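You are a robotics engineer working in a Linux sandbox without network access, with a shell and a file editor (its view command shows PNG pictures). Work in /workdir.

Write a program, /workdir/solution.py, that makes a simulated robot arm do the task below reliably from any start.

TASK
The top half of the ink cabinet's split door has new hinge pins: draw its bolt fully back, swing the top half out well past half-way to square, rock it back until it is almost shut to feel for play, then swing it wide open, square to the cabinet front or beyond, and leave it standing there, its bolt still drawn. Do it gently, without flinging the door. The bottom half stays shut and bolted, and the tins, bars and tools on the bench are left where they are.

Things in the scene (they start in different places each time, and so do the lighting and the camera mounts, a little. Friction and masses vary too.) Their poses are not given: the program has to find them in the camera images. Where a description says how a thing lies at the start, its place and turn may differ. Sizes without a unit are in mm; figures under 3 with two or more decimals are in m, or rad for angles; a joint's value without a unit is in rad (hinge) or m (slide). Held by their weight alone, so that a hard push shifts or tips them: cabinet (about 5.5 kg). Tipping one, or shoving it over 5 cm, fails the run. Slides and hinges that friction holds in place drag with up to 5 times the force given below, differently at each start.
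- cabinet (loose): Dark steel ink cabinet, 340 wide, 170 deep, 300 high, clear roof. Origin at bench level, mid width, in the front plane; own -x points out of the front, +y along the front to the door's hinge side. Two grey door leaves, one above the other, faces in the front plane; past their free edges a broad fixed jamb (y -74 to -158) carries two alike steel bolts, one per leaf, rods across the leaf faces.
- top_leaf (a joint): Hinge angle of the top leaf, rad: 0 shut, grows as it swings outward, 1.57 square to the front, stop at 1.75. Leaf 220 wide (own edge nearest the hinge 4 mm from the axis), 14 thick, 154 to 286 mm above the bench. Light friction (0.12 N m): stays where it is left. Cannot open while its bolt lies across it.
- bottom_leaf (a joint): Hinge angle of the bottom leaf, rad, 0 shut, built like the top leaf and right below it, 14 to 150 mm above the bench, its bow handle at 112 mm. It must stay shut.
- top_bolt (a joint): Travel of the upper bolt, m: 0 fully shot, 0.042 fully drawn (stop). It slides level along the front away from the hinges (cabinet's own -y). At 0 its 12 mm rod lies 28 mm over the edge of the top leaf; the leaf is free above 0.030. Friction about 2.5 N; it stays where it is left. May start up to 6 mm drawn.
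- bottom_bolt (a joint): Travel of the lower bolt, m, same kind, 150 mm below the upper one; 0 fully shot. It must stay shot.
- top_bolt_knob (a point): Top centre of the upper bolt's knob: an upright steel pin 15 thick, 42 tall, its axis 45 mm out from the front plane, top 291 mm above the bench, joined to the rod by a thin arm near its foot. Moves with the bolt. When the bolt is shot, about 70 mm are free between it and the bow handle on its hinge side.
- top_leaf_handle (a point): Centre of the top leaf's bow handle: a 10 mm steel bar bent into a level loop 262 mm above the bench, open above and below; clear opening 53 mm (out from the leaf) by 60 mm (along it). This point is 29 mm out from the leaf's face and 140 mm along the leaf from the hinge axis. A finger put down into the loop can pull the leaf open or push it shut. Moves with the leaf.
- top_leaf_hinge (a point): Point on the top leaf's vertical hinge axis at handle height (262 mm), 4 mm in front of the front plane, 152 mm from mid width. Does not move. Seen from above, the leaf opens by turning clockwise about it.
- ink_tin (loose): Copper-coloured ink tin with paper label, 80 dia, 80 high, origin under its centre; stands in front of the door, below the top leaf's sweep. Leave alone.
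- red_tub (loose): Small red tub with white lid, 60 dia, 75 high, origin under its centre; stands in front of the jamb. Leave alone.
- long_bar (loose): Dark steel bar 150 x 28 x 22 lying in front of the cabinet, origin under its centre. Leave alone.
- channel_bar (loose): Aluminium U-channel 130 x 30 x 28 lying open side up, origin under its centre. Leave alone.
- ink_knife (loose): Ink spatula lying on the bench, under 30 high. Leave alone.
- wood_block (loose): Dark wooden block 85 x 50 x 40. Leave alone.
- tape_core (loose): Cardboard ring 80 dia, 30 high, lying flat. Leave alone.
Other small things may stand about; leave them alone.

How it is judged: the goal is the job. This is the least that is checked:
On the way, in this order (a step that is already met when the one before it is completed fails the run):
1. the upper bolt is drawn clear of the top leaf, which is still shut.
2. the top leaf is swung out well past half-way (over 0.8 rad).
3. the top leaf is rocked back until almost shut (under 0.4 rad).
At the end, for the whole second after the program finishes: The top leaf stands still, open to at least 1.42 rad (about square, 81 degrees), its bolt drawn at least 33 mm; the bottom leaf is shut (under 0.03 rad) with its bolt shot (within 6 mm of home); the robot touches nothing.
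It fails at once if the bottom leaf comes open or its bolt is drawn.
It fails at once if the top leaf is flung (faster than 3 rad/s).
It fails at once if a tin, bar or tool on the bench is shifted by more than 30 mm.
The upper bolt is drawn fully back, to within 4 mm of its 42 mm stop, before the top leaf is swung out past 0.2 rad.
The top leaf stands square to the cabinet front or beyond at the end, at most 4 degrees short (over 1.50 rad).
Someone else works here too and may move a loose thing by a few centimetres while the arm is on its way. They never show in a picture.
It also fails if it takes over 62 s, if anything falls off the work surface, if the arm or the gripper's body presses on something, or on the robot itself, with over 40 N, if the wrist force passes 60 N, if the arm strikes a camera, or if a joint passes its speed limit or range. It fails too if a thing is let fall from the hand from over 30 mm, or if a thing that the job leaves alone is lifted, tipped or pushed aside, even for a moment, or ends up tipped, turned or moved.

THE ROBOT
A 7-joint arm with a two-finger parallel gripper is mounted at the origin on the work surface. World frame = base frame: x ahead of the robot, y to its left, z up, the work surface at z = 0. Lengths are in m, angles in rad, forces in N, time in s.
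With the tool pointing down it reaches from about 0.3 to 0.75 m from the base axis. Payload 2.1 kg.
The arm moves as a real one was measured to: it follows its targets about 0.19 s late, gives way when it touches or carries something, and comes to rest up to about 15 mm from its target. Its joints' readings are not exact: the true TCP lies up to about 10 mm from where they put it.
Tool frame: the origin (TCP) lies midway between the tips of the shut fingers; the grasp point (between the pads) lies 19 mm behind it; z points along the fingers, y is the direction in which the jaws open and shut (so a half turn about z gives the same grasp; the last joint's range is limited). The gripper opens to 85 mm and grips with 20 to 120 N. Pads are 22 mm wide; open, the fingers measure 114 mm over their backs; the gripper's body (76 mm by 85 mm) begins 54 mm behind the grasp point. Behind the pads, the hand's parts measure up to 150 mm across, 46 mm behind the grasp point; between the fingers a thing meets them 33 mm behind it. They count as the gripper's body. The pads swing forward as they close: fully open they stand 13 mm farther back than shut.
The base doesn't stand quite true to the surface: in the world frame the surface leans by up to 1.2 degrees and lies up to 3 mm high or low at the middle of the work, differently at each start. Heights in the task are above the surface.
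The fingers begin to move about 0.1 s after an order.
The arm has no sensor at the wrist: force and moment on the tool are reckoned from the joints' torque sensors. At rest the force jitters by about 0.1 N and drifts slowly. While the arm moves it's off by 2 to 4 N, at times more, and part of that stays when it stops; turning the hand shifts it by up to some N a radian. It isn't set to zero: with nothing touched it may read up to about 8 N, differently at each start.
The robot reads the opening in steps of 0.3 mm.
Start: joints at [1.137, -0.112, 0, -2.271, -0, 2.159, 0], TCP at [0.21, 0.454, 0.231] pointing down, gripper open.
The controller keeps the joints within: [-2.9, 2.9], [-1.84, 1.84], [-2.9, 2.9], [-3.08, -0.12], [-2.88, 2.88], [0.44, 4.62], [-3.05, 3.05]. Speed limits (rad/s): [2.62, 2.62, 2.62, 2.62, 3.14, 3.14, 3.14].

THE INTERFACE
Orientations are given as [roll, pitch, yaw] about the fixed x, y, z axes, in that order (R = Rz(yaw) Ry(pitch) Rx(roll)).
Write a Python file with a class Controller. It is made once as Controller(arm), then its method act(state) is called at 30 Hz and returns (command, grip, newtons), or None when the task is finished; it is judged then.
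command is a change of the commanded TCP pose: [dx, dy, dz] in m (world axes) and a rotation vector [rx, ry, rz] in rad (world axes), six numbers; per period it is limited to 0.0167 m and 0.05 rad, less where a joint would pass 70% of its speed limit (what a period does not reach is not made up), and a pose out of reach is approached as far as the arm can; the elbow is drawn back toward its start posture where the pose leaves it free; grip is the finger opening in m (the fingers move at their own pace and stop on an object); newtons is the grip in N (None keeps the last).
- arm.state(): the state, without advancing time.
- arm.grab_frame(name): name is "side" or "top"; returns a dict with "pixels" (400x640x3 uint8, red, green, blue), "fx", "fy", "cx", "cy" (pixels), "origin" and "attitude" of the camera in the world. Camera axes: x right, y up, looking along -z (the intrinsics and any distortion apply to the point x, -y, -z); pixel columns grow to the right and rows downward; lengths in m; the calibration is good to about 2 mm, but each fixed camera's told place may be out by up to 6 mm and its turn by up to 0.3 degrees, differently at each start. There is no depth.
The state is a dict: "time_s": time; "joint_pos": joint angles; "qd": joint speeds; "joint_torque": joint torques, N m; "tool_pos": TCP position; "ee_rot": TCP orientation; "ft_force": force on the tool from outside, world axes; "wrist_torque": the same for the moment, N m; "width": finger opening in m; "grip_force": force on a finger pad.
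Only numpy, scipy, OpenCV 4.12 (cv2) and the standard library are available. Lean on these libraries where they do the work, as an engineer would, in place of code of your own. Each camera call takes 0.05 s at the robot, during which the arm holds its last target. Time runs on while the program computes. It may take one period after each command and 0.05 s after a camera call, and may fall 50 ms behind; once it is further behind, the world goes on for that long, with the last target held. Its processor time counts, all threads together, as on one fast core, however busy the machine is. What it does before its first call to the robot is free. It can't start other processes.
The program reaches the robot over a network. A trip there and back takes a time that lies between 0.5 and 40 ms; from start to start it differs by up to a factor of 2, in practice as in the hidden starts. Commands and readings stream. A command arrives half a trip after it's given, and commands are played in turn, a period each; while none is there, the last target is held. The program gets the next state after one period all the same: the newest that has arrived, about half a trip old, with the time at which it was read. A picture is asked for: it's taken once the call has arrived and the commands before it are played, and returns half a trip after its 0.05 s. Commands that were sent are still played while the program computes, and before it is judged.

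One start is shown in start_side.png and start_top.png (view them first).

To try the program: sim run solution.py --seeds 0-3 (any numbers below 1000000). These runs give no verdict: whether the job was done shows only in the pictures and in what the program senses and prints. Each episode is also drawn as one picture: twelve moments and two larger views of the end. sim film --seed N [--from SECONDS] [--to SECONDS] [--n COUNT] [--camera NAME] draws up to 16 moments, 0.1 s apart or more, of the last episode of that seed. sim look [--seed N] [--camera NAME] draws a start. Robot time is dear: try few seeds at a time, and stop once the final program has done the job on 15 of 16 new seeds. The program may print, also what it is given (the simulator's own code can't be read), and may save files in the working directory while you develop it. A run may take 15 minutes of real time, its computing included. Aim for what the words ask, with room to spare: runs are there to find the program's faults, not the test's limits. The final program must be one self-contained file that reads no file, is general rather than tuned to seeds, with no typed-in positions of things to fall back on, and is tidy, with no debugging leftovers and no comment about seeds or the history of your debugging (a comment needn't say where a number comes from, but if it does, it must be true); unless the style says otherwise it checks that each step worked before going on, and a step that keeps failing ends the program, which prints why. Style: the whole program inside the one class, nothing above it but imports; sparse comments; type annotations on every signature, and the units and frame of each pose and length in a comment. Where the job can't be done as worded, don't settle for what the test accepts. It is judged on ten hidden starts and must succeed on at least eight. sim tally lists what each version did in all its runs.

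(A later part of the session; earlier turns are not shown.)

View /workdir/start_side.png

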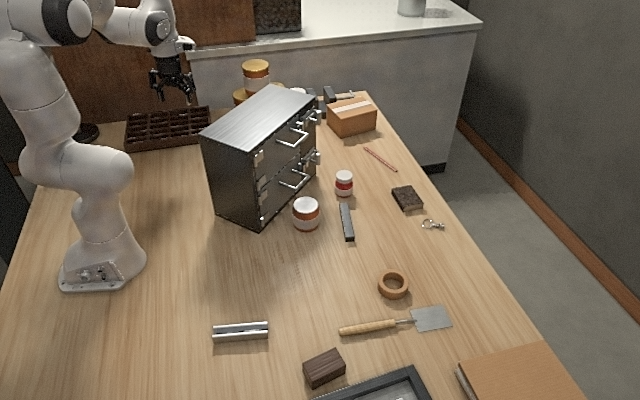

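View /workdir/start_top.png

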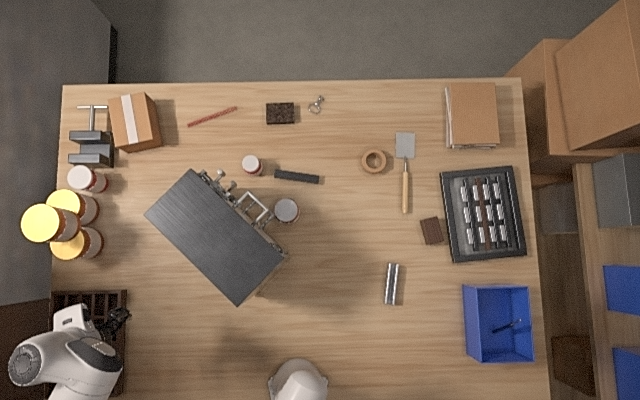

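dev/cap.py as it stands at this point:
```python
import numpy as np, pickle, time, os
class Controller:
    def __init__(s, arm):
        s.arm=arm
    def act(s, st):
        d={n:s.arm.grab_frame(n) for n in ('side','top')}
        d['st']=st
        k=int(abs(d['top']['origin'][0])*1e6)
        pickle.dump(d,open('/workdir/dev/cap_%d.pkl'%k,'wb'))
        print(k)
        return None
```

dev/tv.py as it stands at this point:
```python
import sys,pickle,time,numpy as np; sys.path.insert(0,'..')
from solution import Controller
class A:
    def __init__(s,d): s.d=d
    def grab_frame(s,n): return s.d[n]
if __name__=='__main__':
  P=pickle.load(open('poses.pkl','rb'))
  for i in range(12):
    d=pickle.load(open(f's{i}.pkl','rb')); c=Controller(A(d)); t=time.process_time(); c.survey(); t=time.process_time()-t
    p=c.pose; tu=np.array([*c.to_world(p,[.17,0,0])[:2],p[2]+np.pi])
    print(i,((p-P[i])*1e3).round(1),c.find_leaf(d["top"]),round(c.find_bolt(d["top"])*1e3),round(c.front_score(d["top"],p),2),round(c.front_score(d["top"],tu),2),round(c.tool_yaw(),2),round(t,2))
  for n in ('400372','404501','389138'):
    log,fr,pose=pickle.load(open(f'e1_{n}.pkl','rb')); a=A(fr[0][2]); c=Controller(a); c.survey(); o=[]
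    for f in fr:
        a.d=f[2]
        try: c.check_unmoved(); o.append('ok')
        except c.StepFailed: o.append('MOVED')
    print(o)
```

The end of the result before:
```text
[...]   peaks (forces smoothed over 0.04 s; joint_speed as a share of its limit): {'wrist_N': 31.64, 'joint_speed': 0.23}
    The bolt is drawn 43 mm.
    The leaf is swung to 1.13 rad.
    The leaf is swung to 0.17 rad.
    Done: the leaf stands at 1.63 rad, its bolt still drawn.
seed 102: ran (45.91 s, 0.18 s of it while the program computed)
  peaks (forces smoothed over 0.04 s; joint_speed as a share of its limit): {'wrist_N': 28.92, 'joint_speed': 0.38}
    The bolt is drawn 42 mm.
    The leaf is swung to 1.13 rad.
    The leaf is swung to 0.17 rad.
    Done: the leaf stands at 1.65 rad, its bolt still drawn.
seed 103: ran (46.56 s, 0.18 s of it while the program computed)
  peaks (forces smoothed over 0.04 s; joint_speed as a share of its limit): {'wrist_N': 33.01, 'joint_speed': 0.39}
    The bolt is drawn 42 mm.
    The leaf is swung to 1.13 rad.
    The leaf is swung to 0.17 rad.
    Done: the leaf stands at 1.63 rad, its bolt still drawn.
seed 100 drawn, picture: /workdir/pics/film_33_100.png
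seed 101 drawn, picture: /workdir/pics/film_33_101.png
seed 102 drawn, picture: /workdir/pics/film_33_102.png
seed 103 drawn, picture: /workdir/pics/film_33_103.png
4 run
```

```bash
cd /workdir; cat > dev/ends.py <<'E'
import cv2,sys,numpy as np
r=[]
for f in sys.argv[1:]:
    im=cv2.imread(f); z=lambda a,s:cv2.resize(a,s,interpolation=cv2.INTER_CUBIC)
    t=np.hstack([z(im[20:160,70:240],(340,280)),z(im[715:995,600+140:600+480],(340,280)),z(im[780:1060,70:370],(300,280))])
    cv2.putText(t,f.split('_')[-1][:-4],(5,20),0,.7,(0,255,255),2); r.append(t)
cv2.imwrite('dev/d.png',np.vstack([np.hstack(r[i:i+2]) for i in range(0,len(r),2)]))
E
python3 dev/ends.py pics/film_33_10*.png
```

View /workdir/dev/d.png

View /workdir/pics/film_33_101.png

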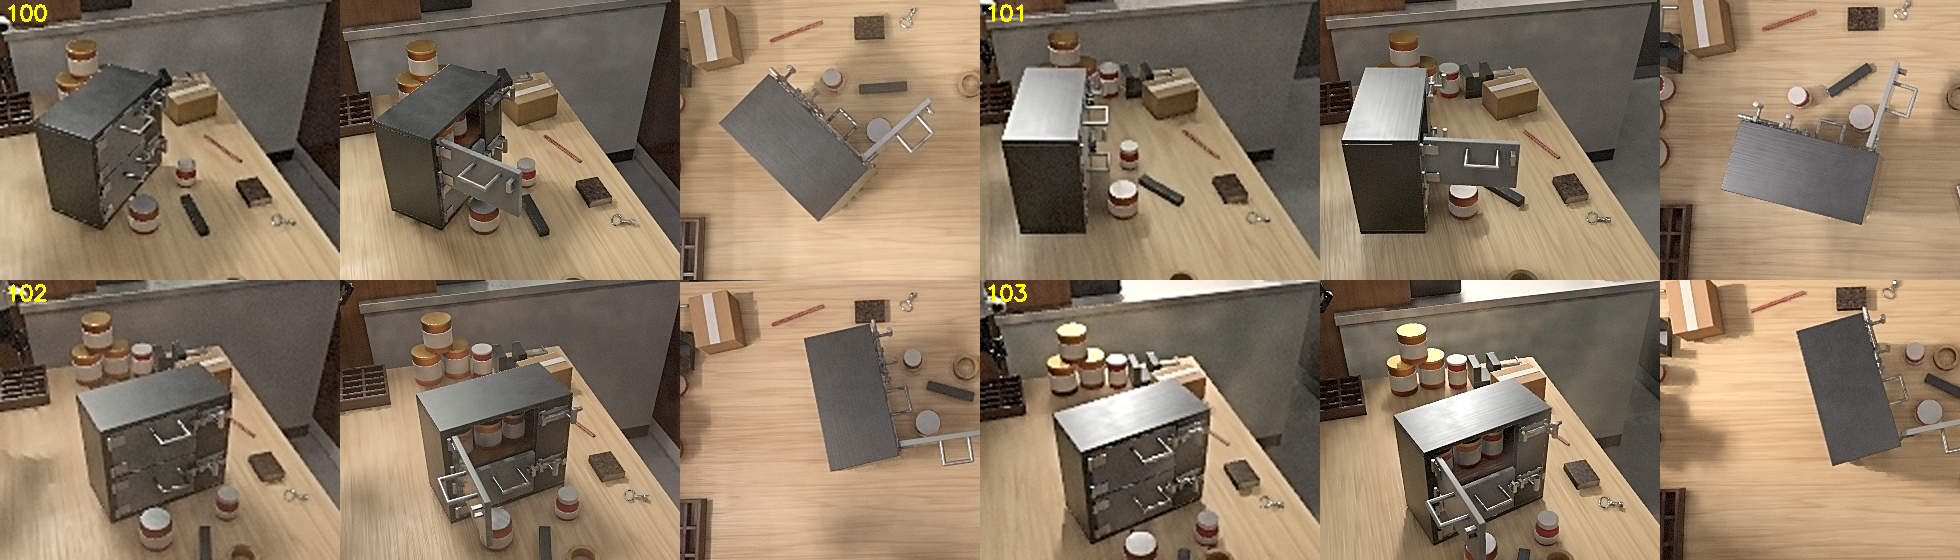

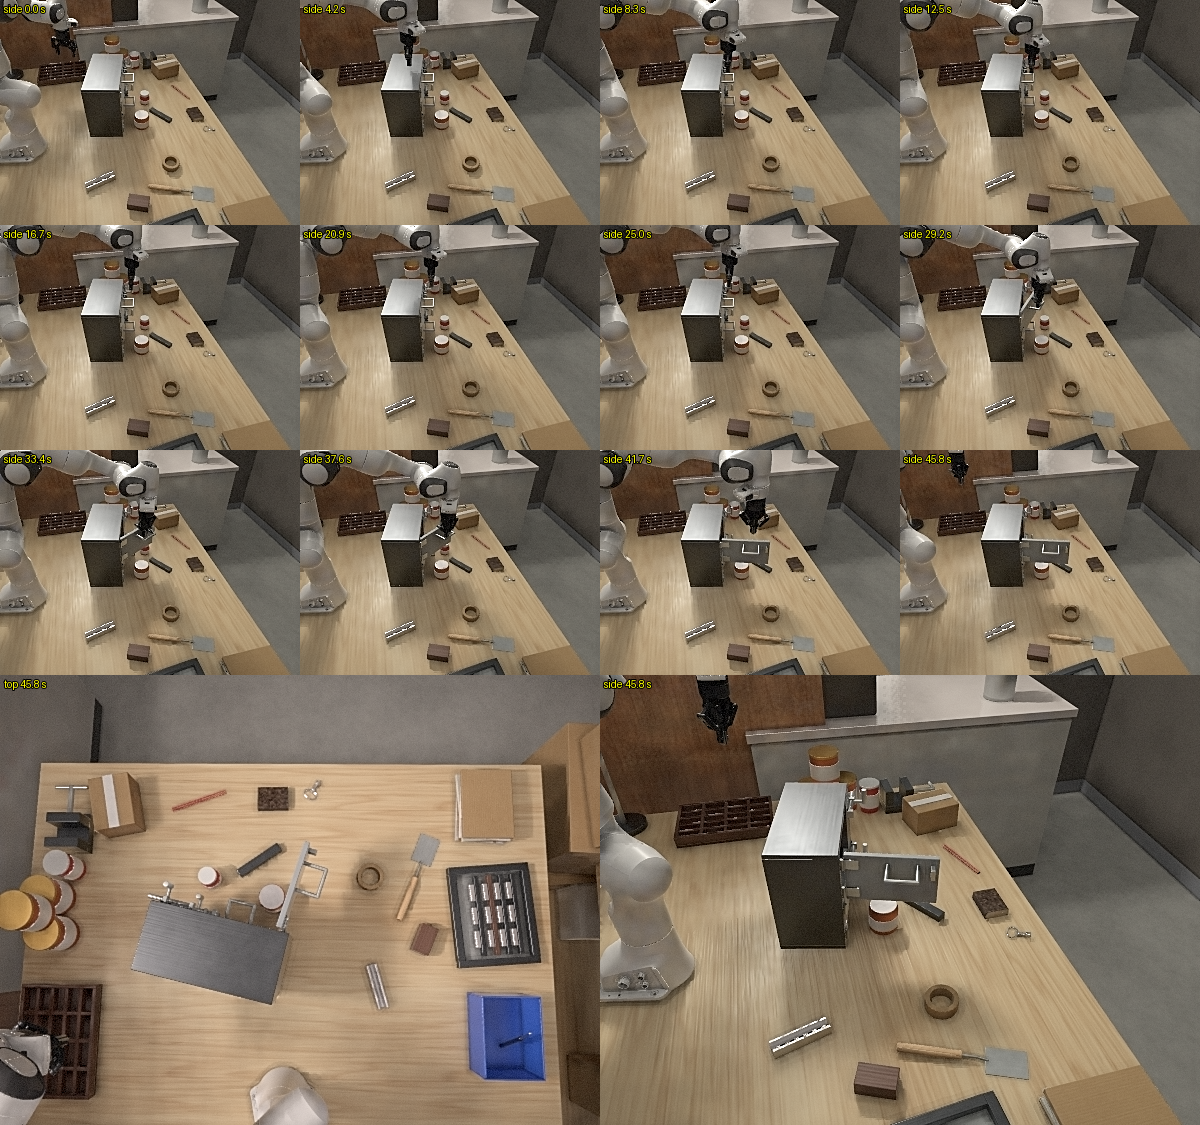

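```bash
cd /workdir; sim run solution.py --seeds 104-109 | grep -v -e printed | sed 's/peaks.*limit)://'
```

```text
seed 104: ran (45.42 s, 0.17 s of it while the program computed)
   {'wrist_N': 32.15, 'joint_speed': 0.44}
    The bolt is drawn 43 mm.
    The leaf is swung to 1.13 rad.
    The leaf is swung to 0.17 rad.
    Done: the leaf stands at 1.64 rad, its bolt still drawn.
seed 105: ran (45.88 s, 0.17 s of it while the program computed)
   {'wrist_N': 31.01, 'joint_speed': 0.52}
    The bolt is drawn 43 mm.
    The leaf is swung to 1.14 rad.
    The leaf is swung to 0.17 rad.
    Done: the leaf stands at 1.67 rad, its bolt still drawn.
seed 106: ran (45.8 s, 0.16 s of it while the program computed)
   {'wrist_N': 32.7, 'joint_speed': 0.46}
    The bolt is drawn 42 mm.
    The leaf is swung to 1.13 rad.
    The leaf is swung to 0.17 rad.
    Done: the leaf stands at 1.66 rad, its bolt still drawn.
seed 107: ran (45.99 s, 0.17 s of it while the program computed)
   {'wrist_N': 31.91, 'joint_speed': 0.55}
    The bolt is drawn 43 mm.
    The leaf is swung to 1.13 rad.
    The leaf is swung to 0.17 rad.
    Done: the leaf stands at 1.63 rad, its bolt still drawn.
seed 108: ran (45.73 s, 0.2 s of it while the program computed)
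   {'wrist_N': 32.11, 'joint_speed': 0.51}
    The bolt is drawn 42 mm.
    The leaf is swung to 1.13 rad.
    The leaf is swung to 0.17 rad.
    Done: the leaf stands at 1.65 rad, its bolt still drawn.
seed 109: ran (46.74 s, 0.16 s of it while the program computed)
   {'wrist_N': 32.2, 'joint_speed': 0.25}
    The bolt is drawn 44 mm.
    The leaf is swung to 1.13 rad.
    The leaf is swung to 0.17 rad.
    Done: the leaf stands at 1.65 rad, its bolt still drawn.
seed 104 drawn, picture: /workdir/pics/film_39_104.png
seed 105 drawn, picture: /workdir/pics/film_39_105.png
seed 106 drawn, picture: /workdir/pics/film_39_106.png
seed 107 drawn, picture: /workdir/pics/film_39_107.png
seed 108 drawn, picture: /workdir/pics/film_39_108.png
seed 109 drawn, picture: /workdir/pics/film_39_109.png
6 run
```

```bash
cd /workdir; sim run solution.py --seeds 110-115 | grep -v -e printed | sed 's/peaks.*limit)://'; python3 dev/ends.py pics/film_39_*.png pics/film_*_11[0-5].png; sim tally
```

View /workdir/dev/d.png

```text
seed 110: ran (45.78 s, 0.19 s of it while the program computed)
   {'wrist_N': 31.27, 'joint_speed': 0.41}
    The bolt is drawn 42 mm.
    The leaf is swung to 1.13 rad.
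    The leaf is swung to 0.17 rad.
    Done: the leaf stands at 1.65 rad, its bolt still drawn.
seed 111: ran (45.13 s, 0.19 s of it while the program computed)
   {'wrist_N': 28.16, 'joint_speed': 0.56}
    The bolt is drawn 42 mm.
    The leaf is swung to 1.13 rad.
    The leaf is swung to 0.17 rad.
    Done: the leaf stands at 1.65 rad, its bolt still drawn.
seed 112: ran (46.07 s, 0.18 s of it while the program computed)
   {'wrist_N': 31.3, 'joint_speed': 0.53}
    The bolt is drawn 43 mm.
    The leaf is swung to 1.13 rad.
    The leaf is swung to 0.17 rad.
    Done: the leaf stands at 1.64 rad, its bolt still drawn.
seed 113: ran (45.55 s, 0.2 s of it while the program computed)
   {'wrist_N': 32.34, 'joint_speed': 0.49}
    The bolt is drawn 43 mm.
    The leaf is swung to 1.13 rad.
    The leaf is swung to 0.16 rad.
    Done: the leaf stands at 1.66 rad, its bolt still drawn.
seed 114: ran (44.36 s, 0.18 s of it while the program computed)
   {'wrist_N': 29.7, 'joint_speed': 0.52}
    The bolt is drawn 42 mm.
    The leaf is swung to 1.13 rad.
    The leaf is swung to 0.17 rad.
    Stopped: the leaf is open, but its bolt does not look drawn.
seed 115: ran (46.64 s, 0.21 s of it while the program computed)
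   {'wrist_N': 29.71, 'joint_speed': 0.48}
    The bolt is drawn 43 mm.
    The leaf is swung to 1.13 rad.
    The leaf is swung to 0.17 rad.
    Done: the leaf stands at 1.66 rad, its bolt still drawn.
seed 110 drawn, picture: /workdir/pics/film_45_110.png
seed 111 drawn, picture: /workdir/pics/film_45_111.png
seed 112 drawn, picture: /workdir/pics/film_45_112.png
seed 113 drawn, picture: /workdir/pics/film_45_113.png
seed 114 drawn, picture: /workdir/pics/film_45_114.png
seed 115 drawn, picture: /workdir/pics/film_45_115.png
6 run
version 1, dev/cap.py: 2 runs, on seeds 0-1; peak wrist force 0 N, highest fall 0 mm, largest shift of a thing to be left alone 0 mm
version 2, dev/cap.py: 10 runs, on seeds 2-11; peak wrist force 0 N, highest fall 0 mm, largest shift of a thing to be left alone 0 mm
version 3, dev/e1.py: 3 runs, on seeds 0-2; peak wrist force 14 N, highest fall 0 mm, largest shift of a thing to be left alone 0 mm
version 4, dev/logged.py: 2 runs, on seeds 1-2; peak wrist force 26 N, highest fall 0 mm, largest shift of a thing to be left alone 0 mm
version 5, dev/logged.py: 3 runs, on seeds 0-1,4; peak wrist force 25 N, highest fall 0 mm, largest shift of a thing to be left alone 0 mm
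version 6, dev/logged.py: 6 runs, on seeds 5-10; peak wrist force 25 N, highest fall 0 mm, largest shift of a thing to be left alone 0 mm
version 7, dev/logged.py: 2 runs, on seeds 7,9; peak wrist force 32 N, highest fall 0 mm, largest shift of a thing to be left alone 0 mm
version 8, dev/moved.py: 1 runs, on seeds 3; peak wrist force 33 N, highest fall 0 mm, largest shift of a thing to be left alone 0 mm
version 9, solution.py as it stands: 16 runs, on seeds 100-115; peak wrist force 33 N, highest fall 0 mm, largest shift of a thing to be left alone 0 mm
```

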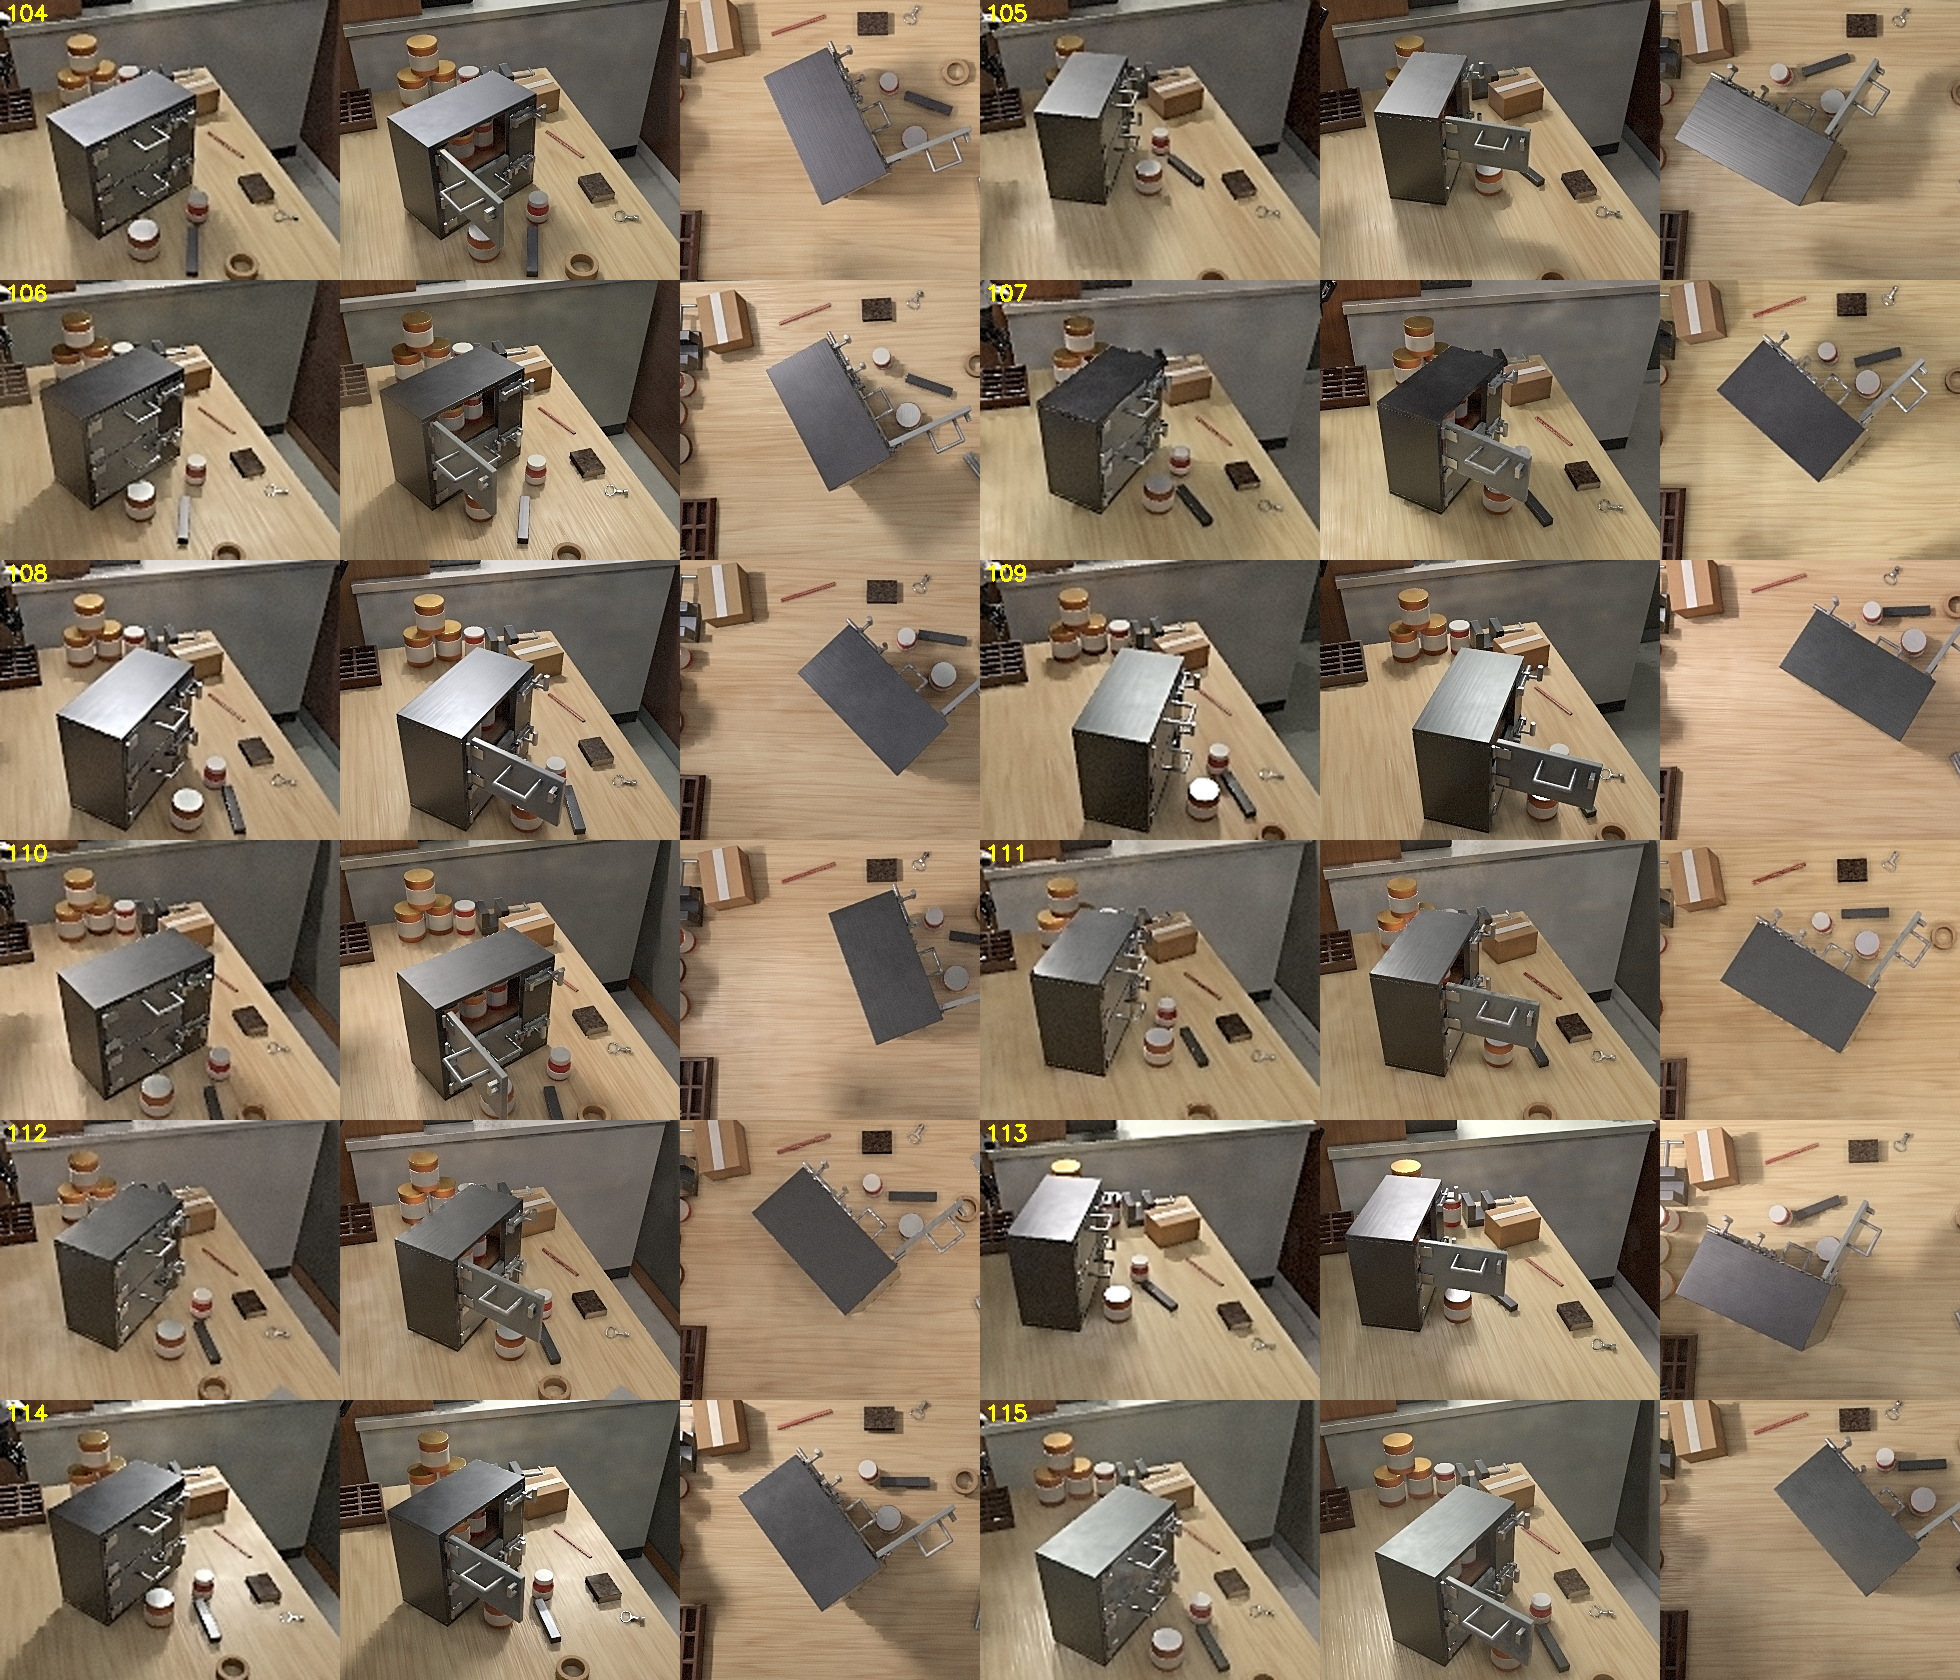

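```bash
cd /workdir; python3 -c "
import cv2,numpy as np
r=[]
for f in ('45_114','39_104'):
    im=cv2.imread(f'pics/film_{f}.png'); r.append(np.hstack([cv2.resize(a,(700,600),interpolation=cv2.INTER_CUBIC) for a in (im[805:925,150:290],im[770:890,840:980])]))
cv2.imwrite('dev/d.png',np.vstack(r))"
```

View /workdir/dev/d.png

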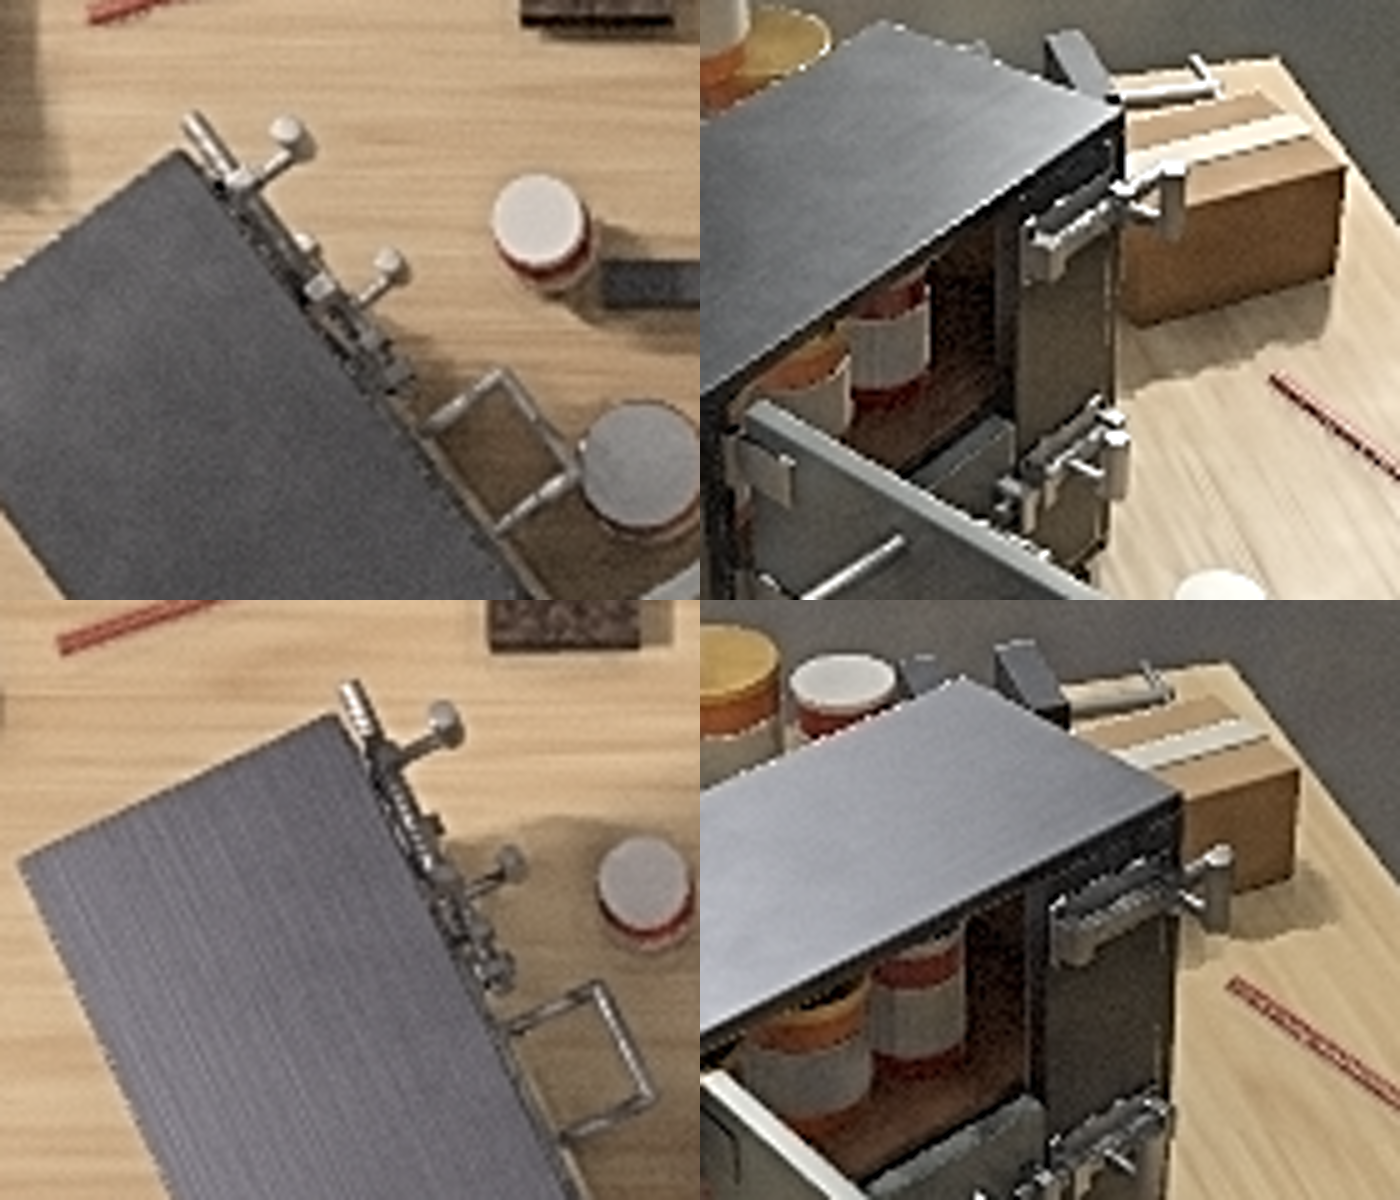

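```bash
cd /workdir; sim run dev/cap.py --seeds 114 | tail -3; mv dev/cap_[0-9]*.pkl dev/s114.pkl; cd dev; cat > t4.py <<'E'
from tv import *; import cv2
warm=lambda c:(c[...,0]-c[...,2])/(c.sum(-1)+1)
for i in [114]+list(range(12)):
    d=pickle.load(open(f's{i}.pkl','rb')); c=Controller(A(d)); c.survey(); f=d['top']
    g=lambda p:np.median(warm(c.colours(f,c.to_world(c.pose,np.array(p))[None])))
    roof=[[x,y,.3] for x in (.03,.08,.14) for y in (-.1,0,.1)]
    K=c.KNOB+np.array([[[-0.005,0,0],[0.005,0,0]],[[0,-0.005,0],[0,0.005,0]]])
    print(i,'roof %.3f knob %.3f handle %.3f wood %.3f'%(g(roof),g([c.KNOB-[0,t,0] for t in (0,.002,.004)]),g([[-.058,y,.262] for y in (-.01,0,.01,.02,.03)]),g([[x,y,.29] for x in (-.04,-.06) for y in (-.14,-.16)])),'front %.2f'%c.front_score(f,c.pose),c.find_bolt(f),'knobscore %.2f'%c.bar_score(f,c.pose,K-[0,.004,0],.015))
E
python3 t4.py
```

```text
  printed:
    405824
1 run
114 roof 0.004 knob 0.105 handle 0.063 wood 0.121 front 1.17 0.012 knobscore 0.01
0 roof 0.007 knob 0.046 handle 0.020 wood 0.145 front 0.62 0.005 knobscore 0.58
1 roof -0.004 knob 0.051 handle 0.036 wood 0.119 front 0.72 0.006 knobscore 0.41
2 roof -0.005 knob 0.128 handle 0.039 wood 0.124 front 0.88 0.013000000000000001 knobscore 0.02
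3 roof 0.003 knob 0.062 handle 0.062 wood 0.129 front 0.68 0.006 knobscore 0.43
4 roof 0.008 knob 0.112 handle 0.055 wood 0.139 front 0.80 0.009000000000000001 knobscore 0.18
5 roof 0.000 knob 0.052 handle 0.098 wood 0.130 front 0.73 0.006 knobscore 0.54
6 roof 0.024 knob 0.054 handle 0.033 wood 0.134 front 1.00 0.005 knobscore 0.55
7 roof -0.004 knob 0.051 handle 0.034 wood 0.140 front 0.50 0.003 knobscore 0.54
8 roof 0.004 knob 0.027 handle 0.031 wood 0.133 front 0.99 0.003 knobscore 0.54
9 roof 0.010 knob 0.114 handle 0.055 wood 0.130 front 0.64 0.01 knobscore 0.16
10 roof 0.019 knob 0.054 handle 0.045 wood 0.121 front 0.58 0.004 knobscore 0.49
11 roof 0.010 knob 0.052 handle 0.061 wood 0.120 front 1.00 0.007 knobscore 0.50
```

```bash
cd /workdir; rm -rf __pycache__; grep -n -i -e seed -e debug -e 'open(' -e pickle solution.py; grep -n 'print(' solution.py; sim tally | tail -2
```

```text
87:            print("Stopped: out of time.")
101:            print(f"The bolt is drawn {self.bolt * 1000:.0f} mm.")
106:            print(f"Stopped: {failure}.")
108:            print(f"Done: the leaf stands at {self.leaf:.2f} rad, its bolt still drawn.")
116:                print(f"At {self.state['time_s']:.1f} s, {name}: {failure}.")
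242:            print(f"The leaf is swung to {self.leaf:.2f} rad.")
version 8, dev/moved.py: 1 runs, on seeds 3; peak wrist force 33 N, highest fall 0 mm, largest shift of a thing to be left alone 0 mm
version 9, solution.py as it stands: 16 runs, on seeds 100-115; peak wrist force 33 N, highest fall 0 mm, largest shift of a thing to be left alone 0 mm
```

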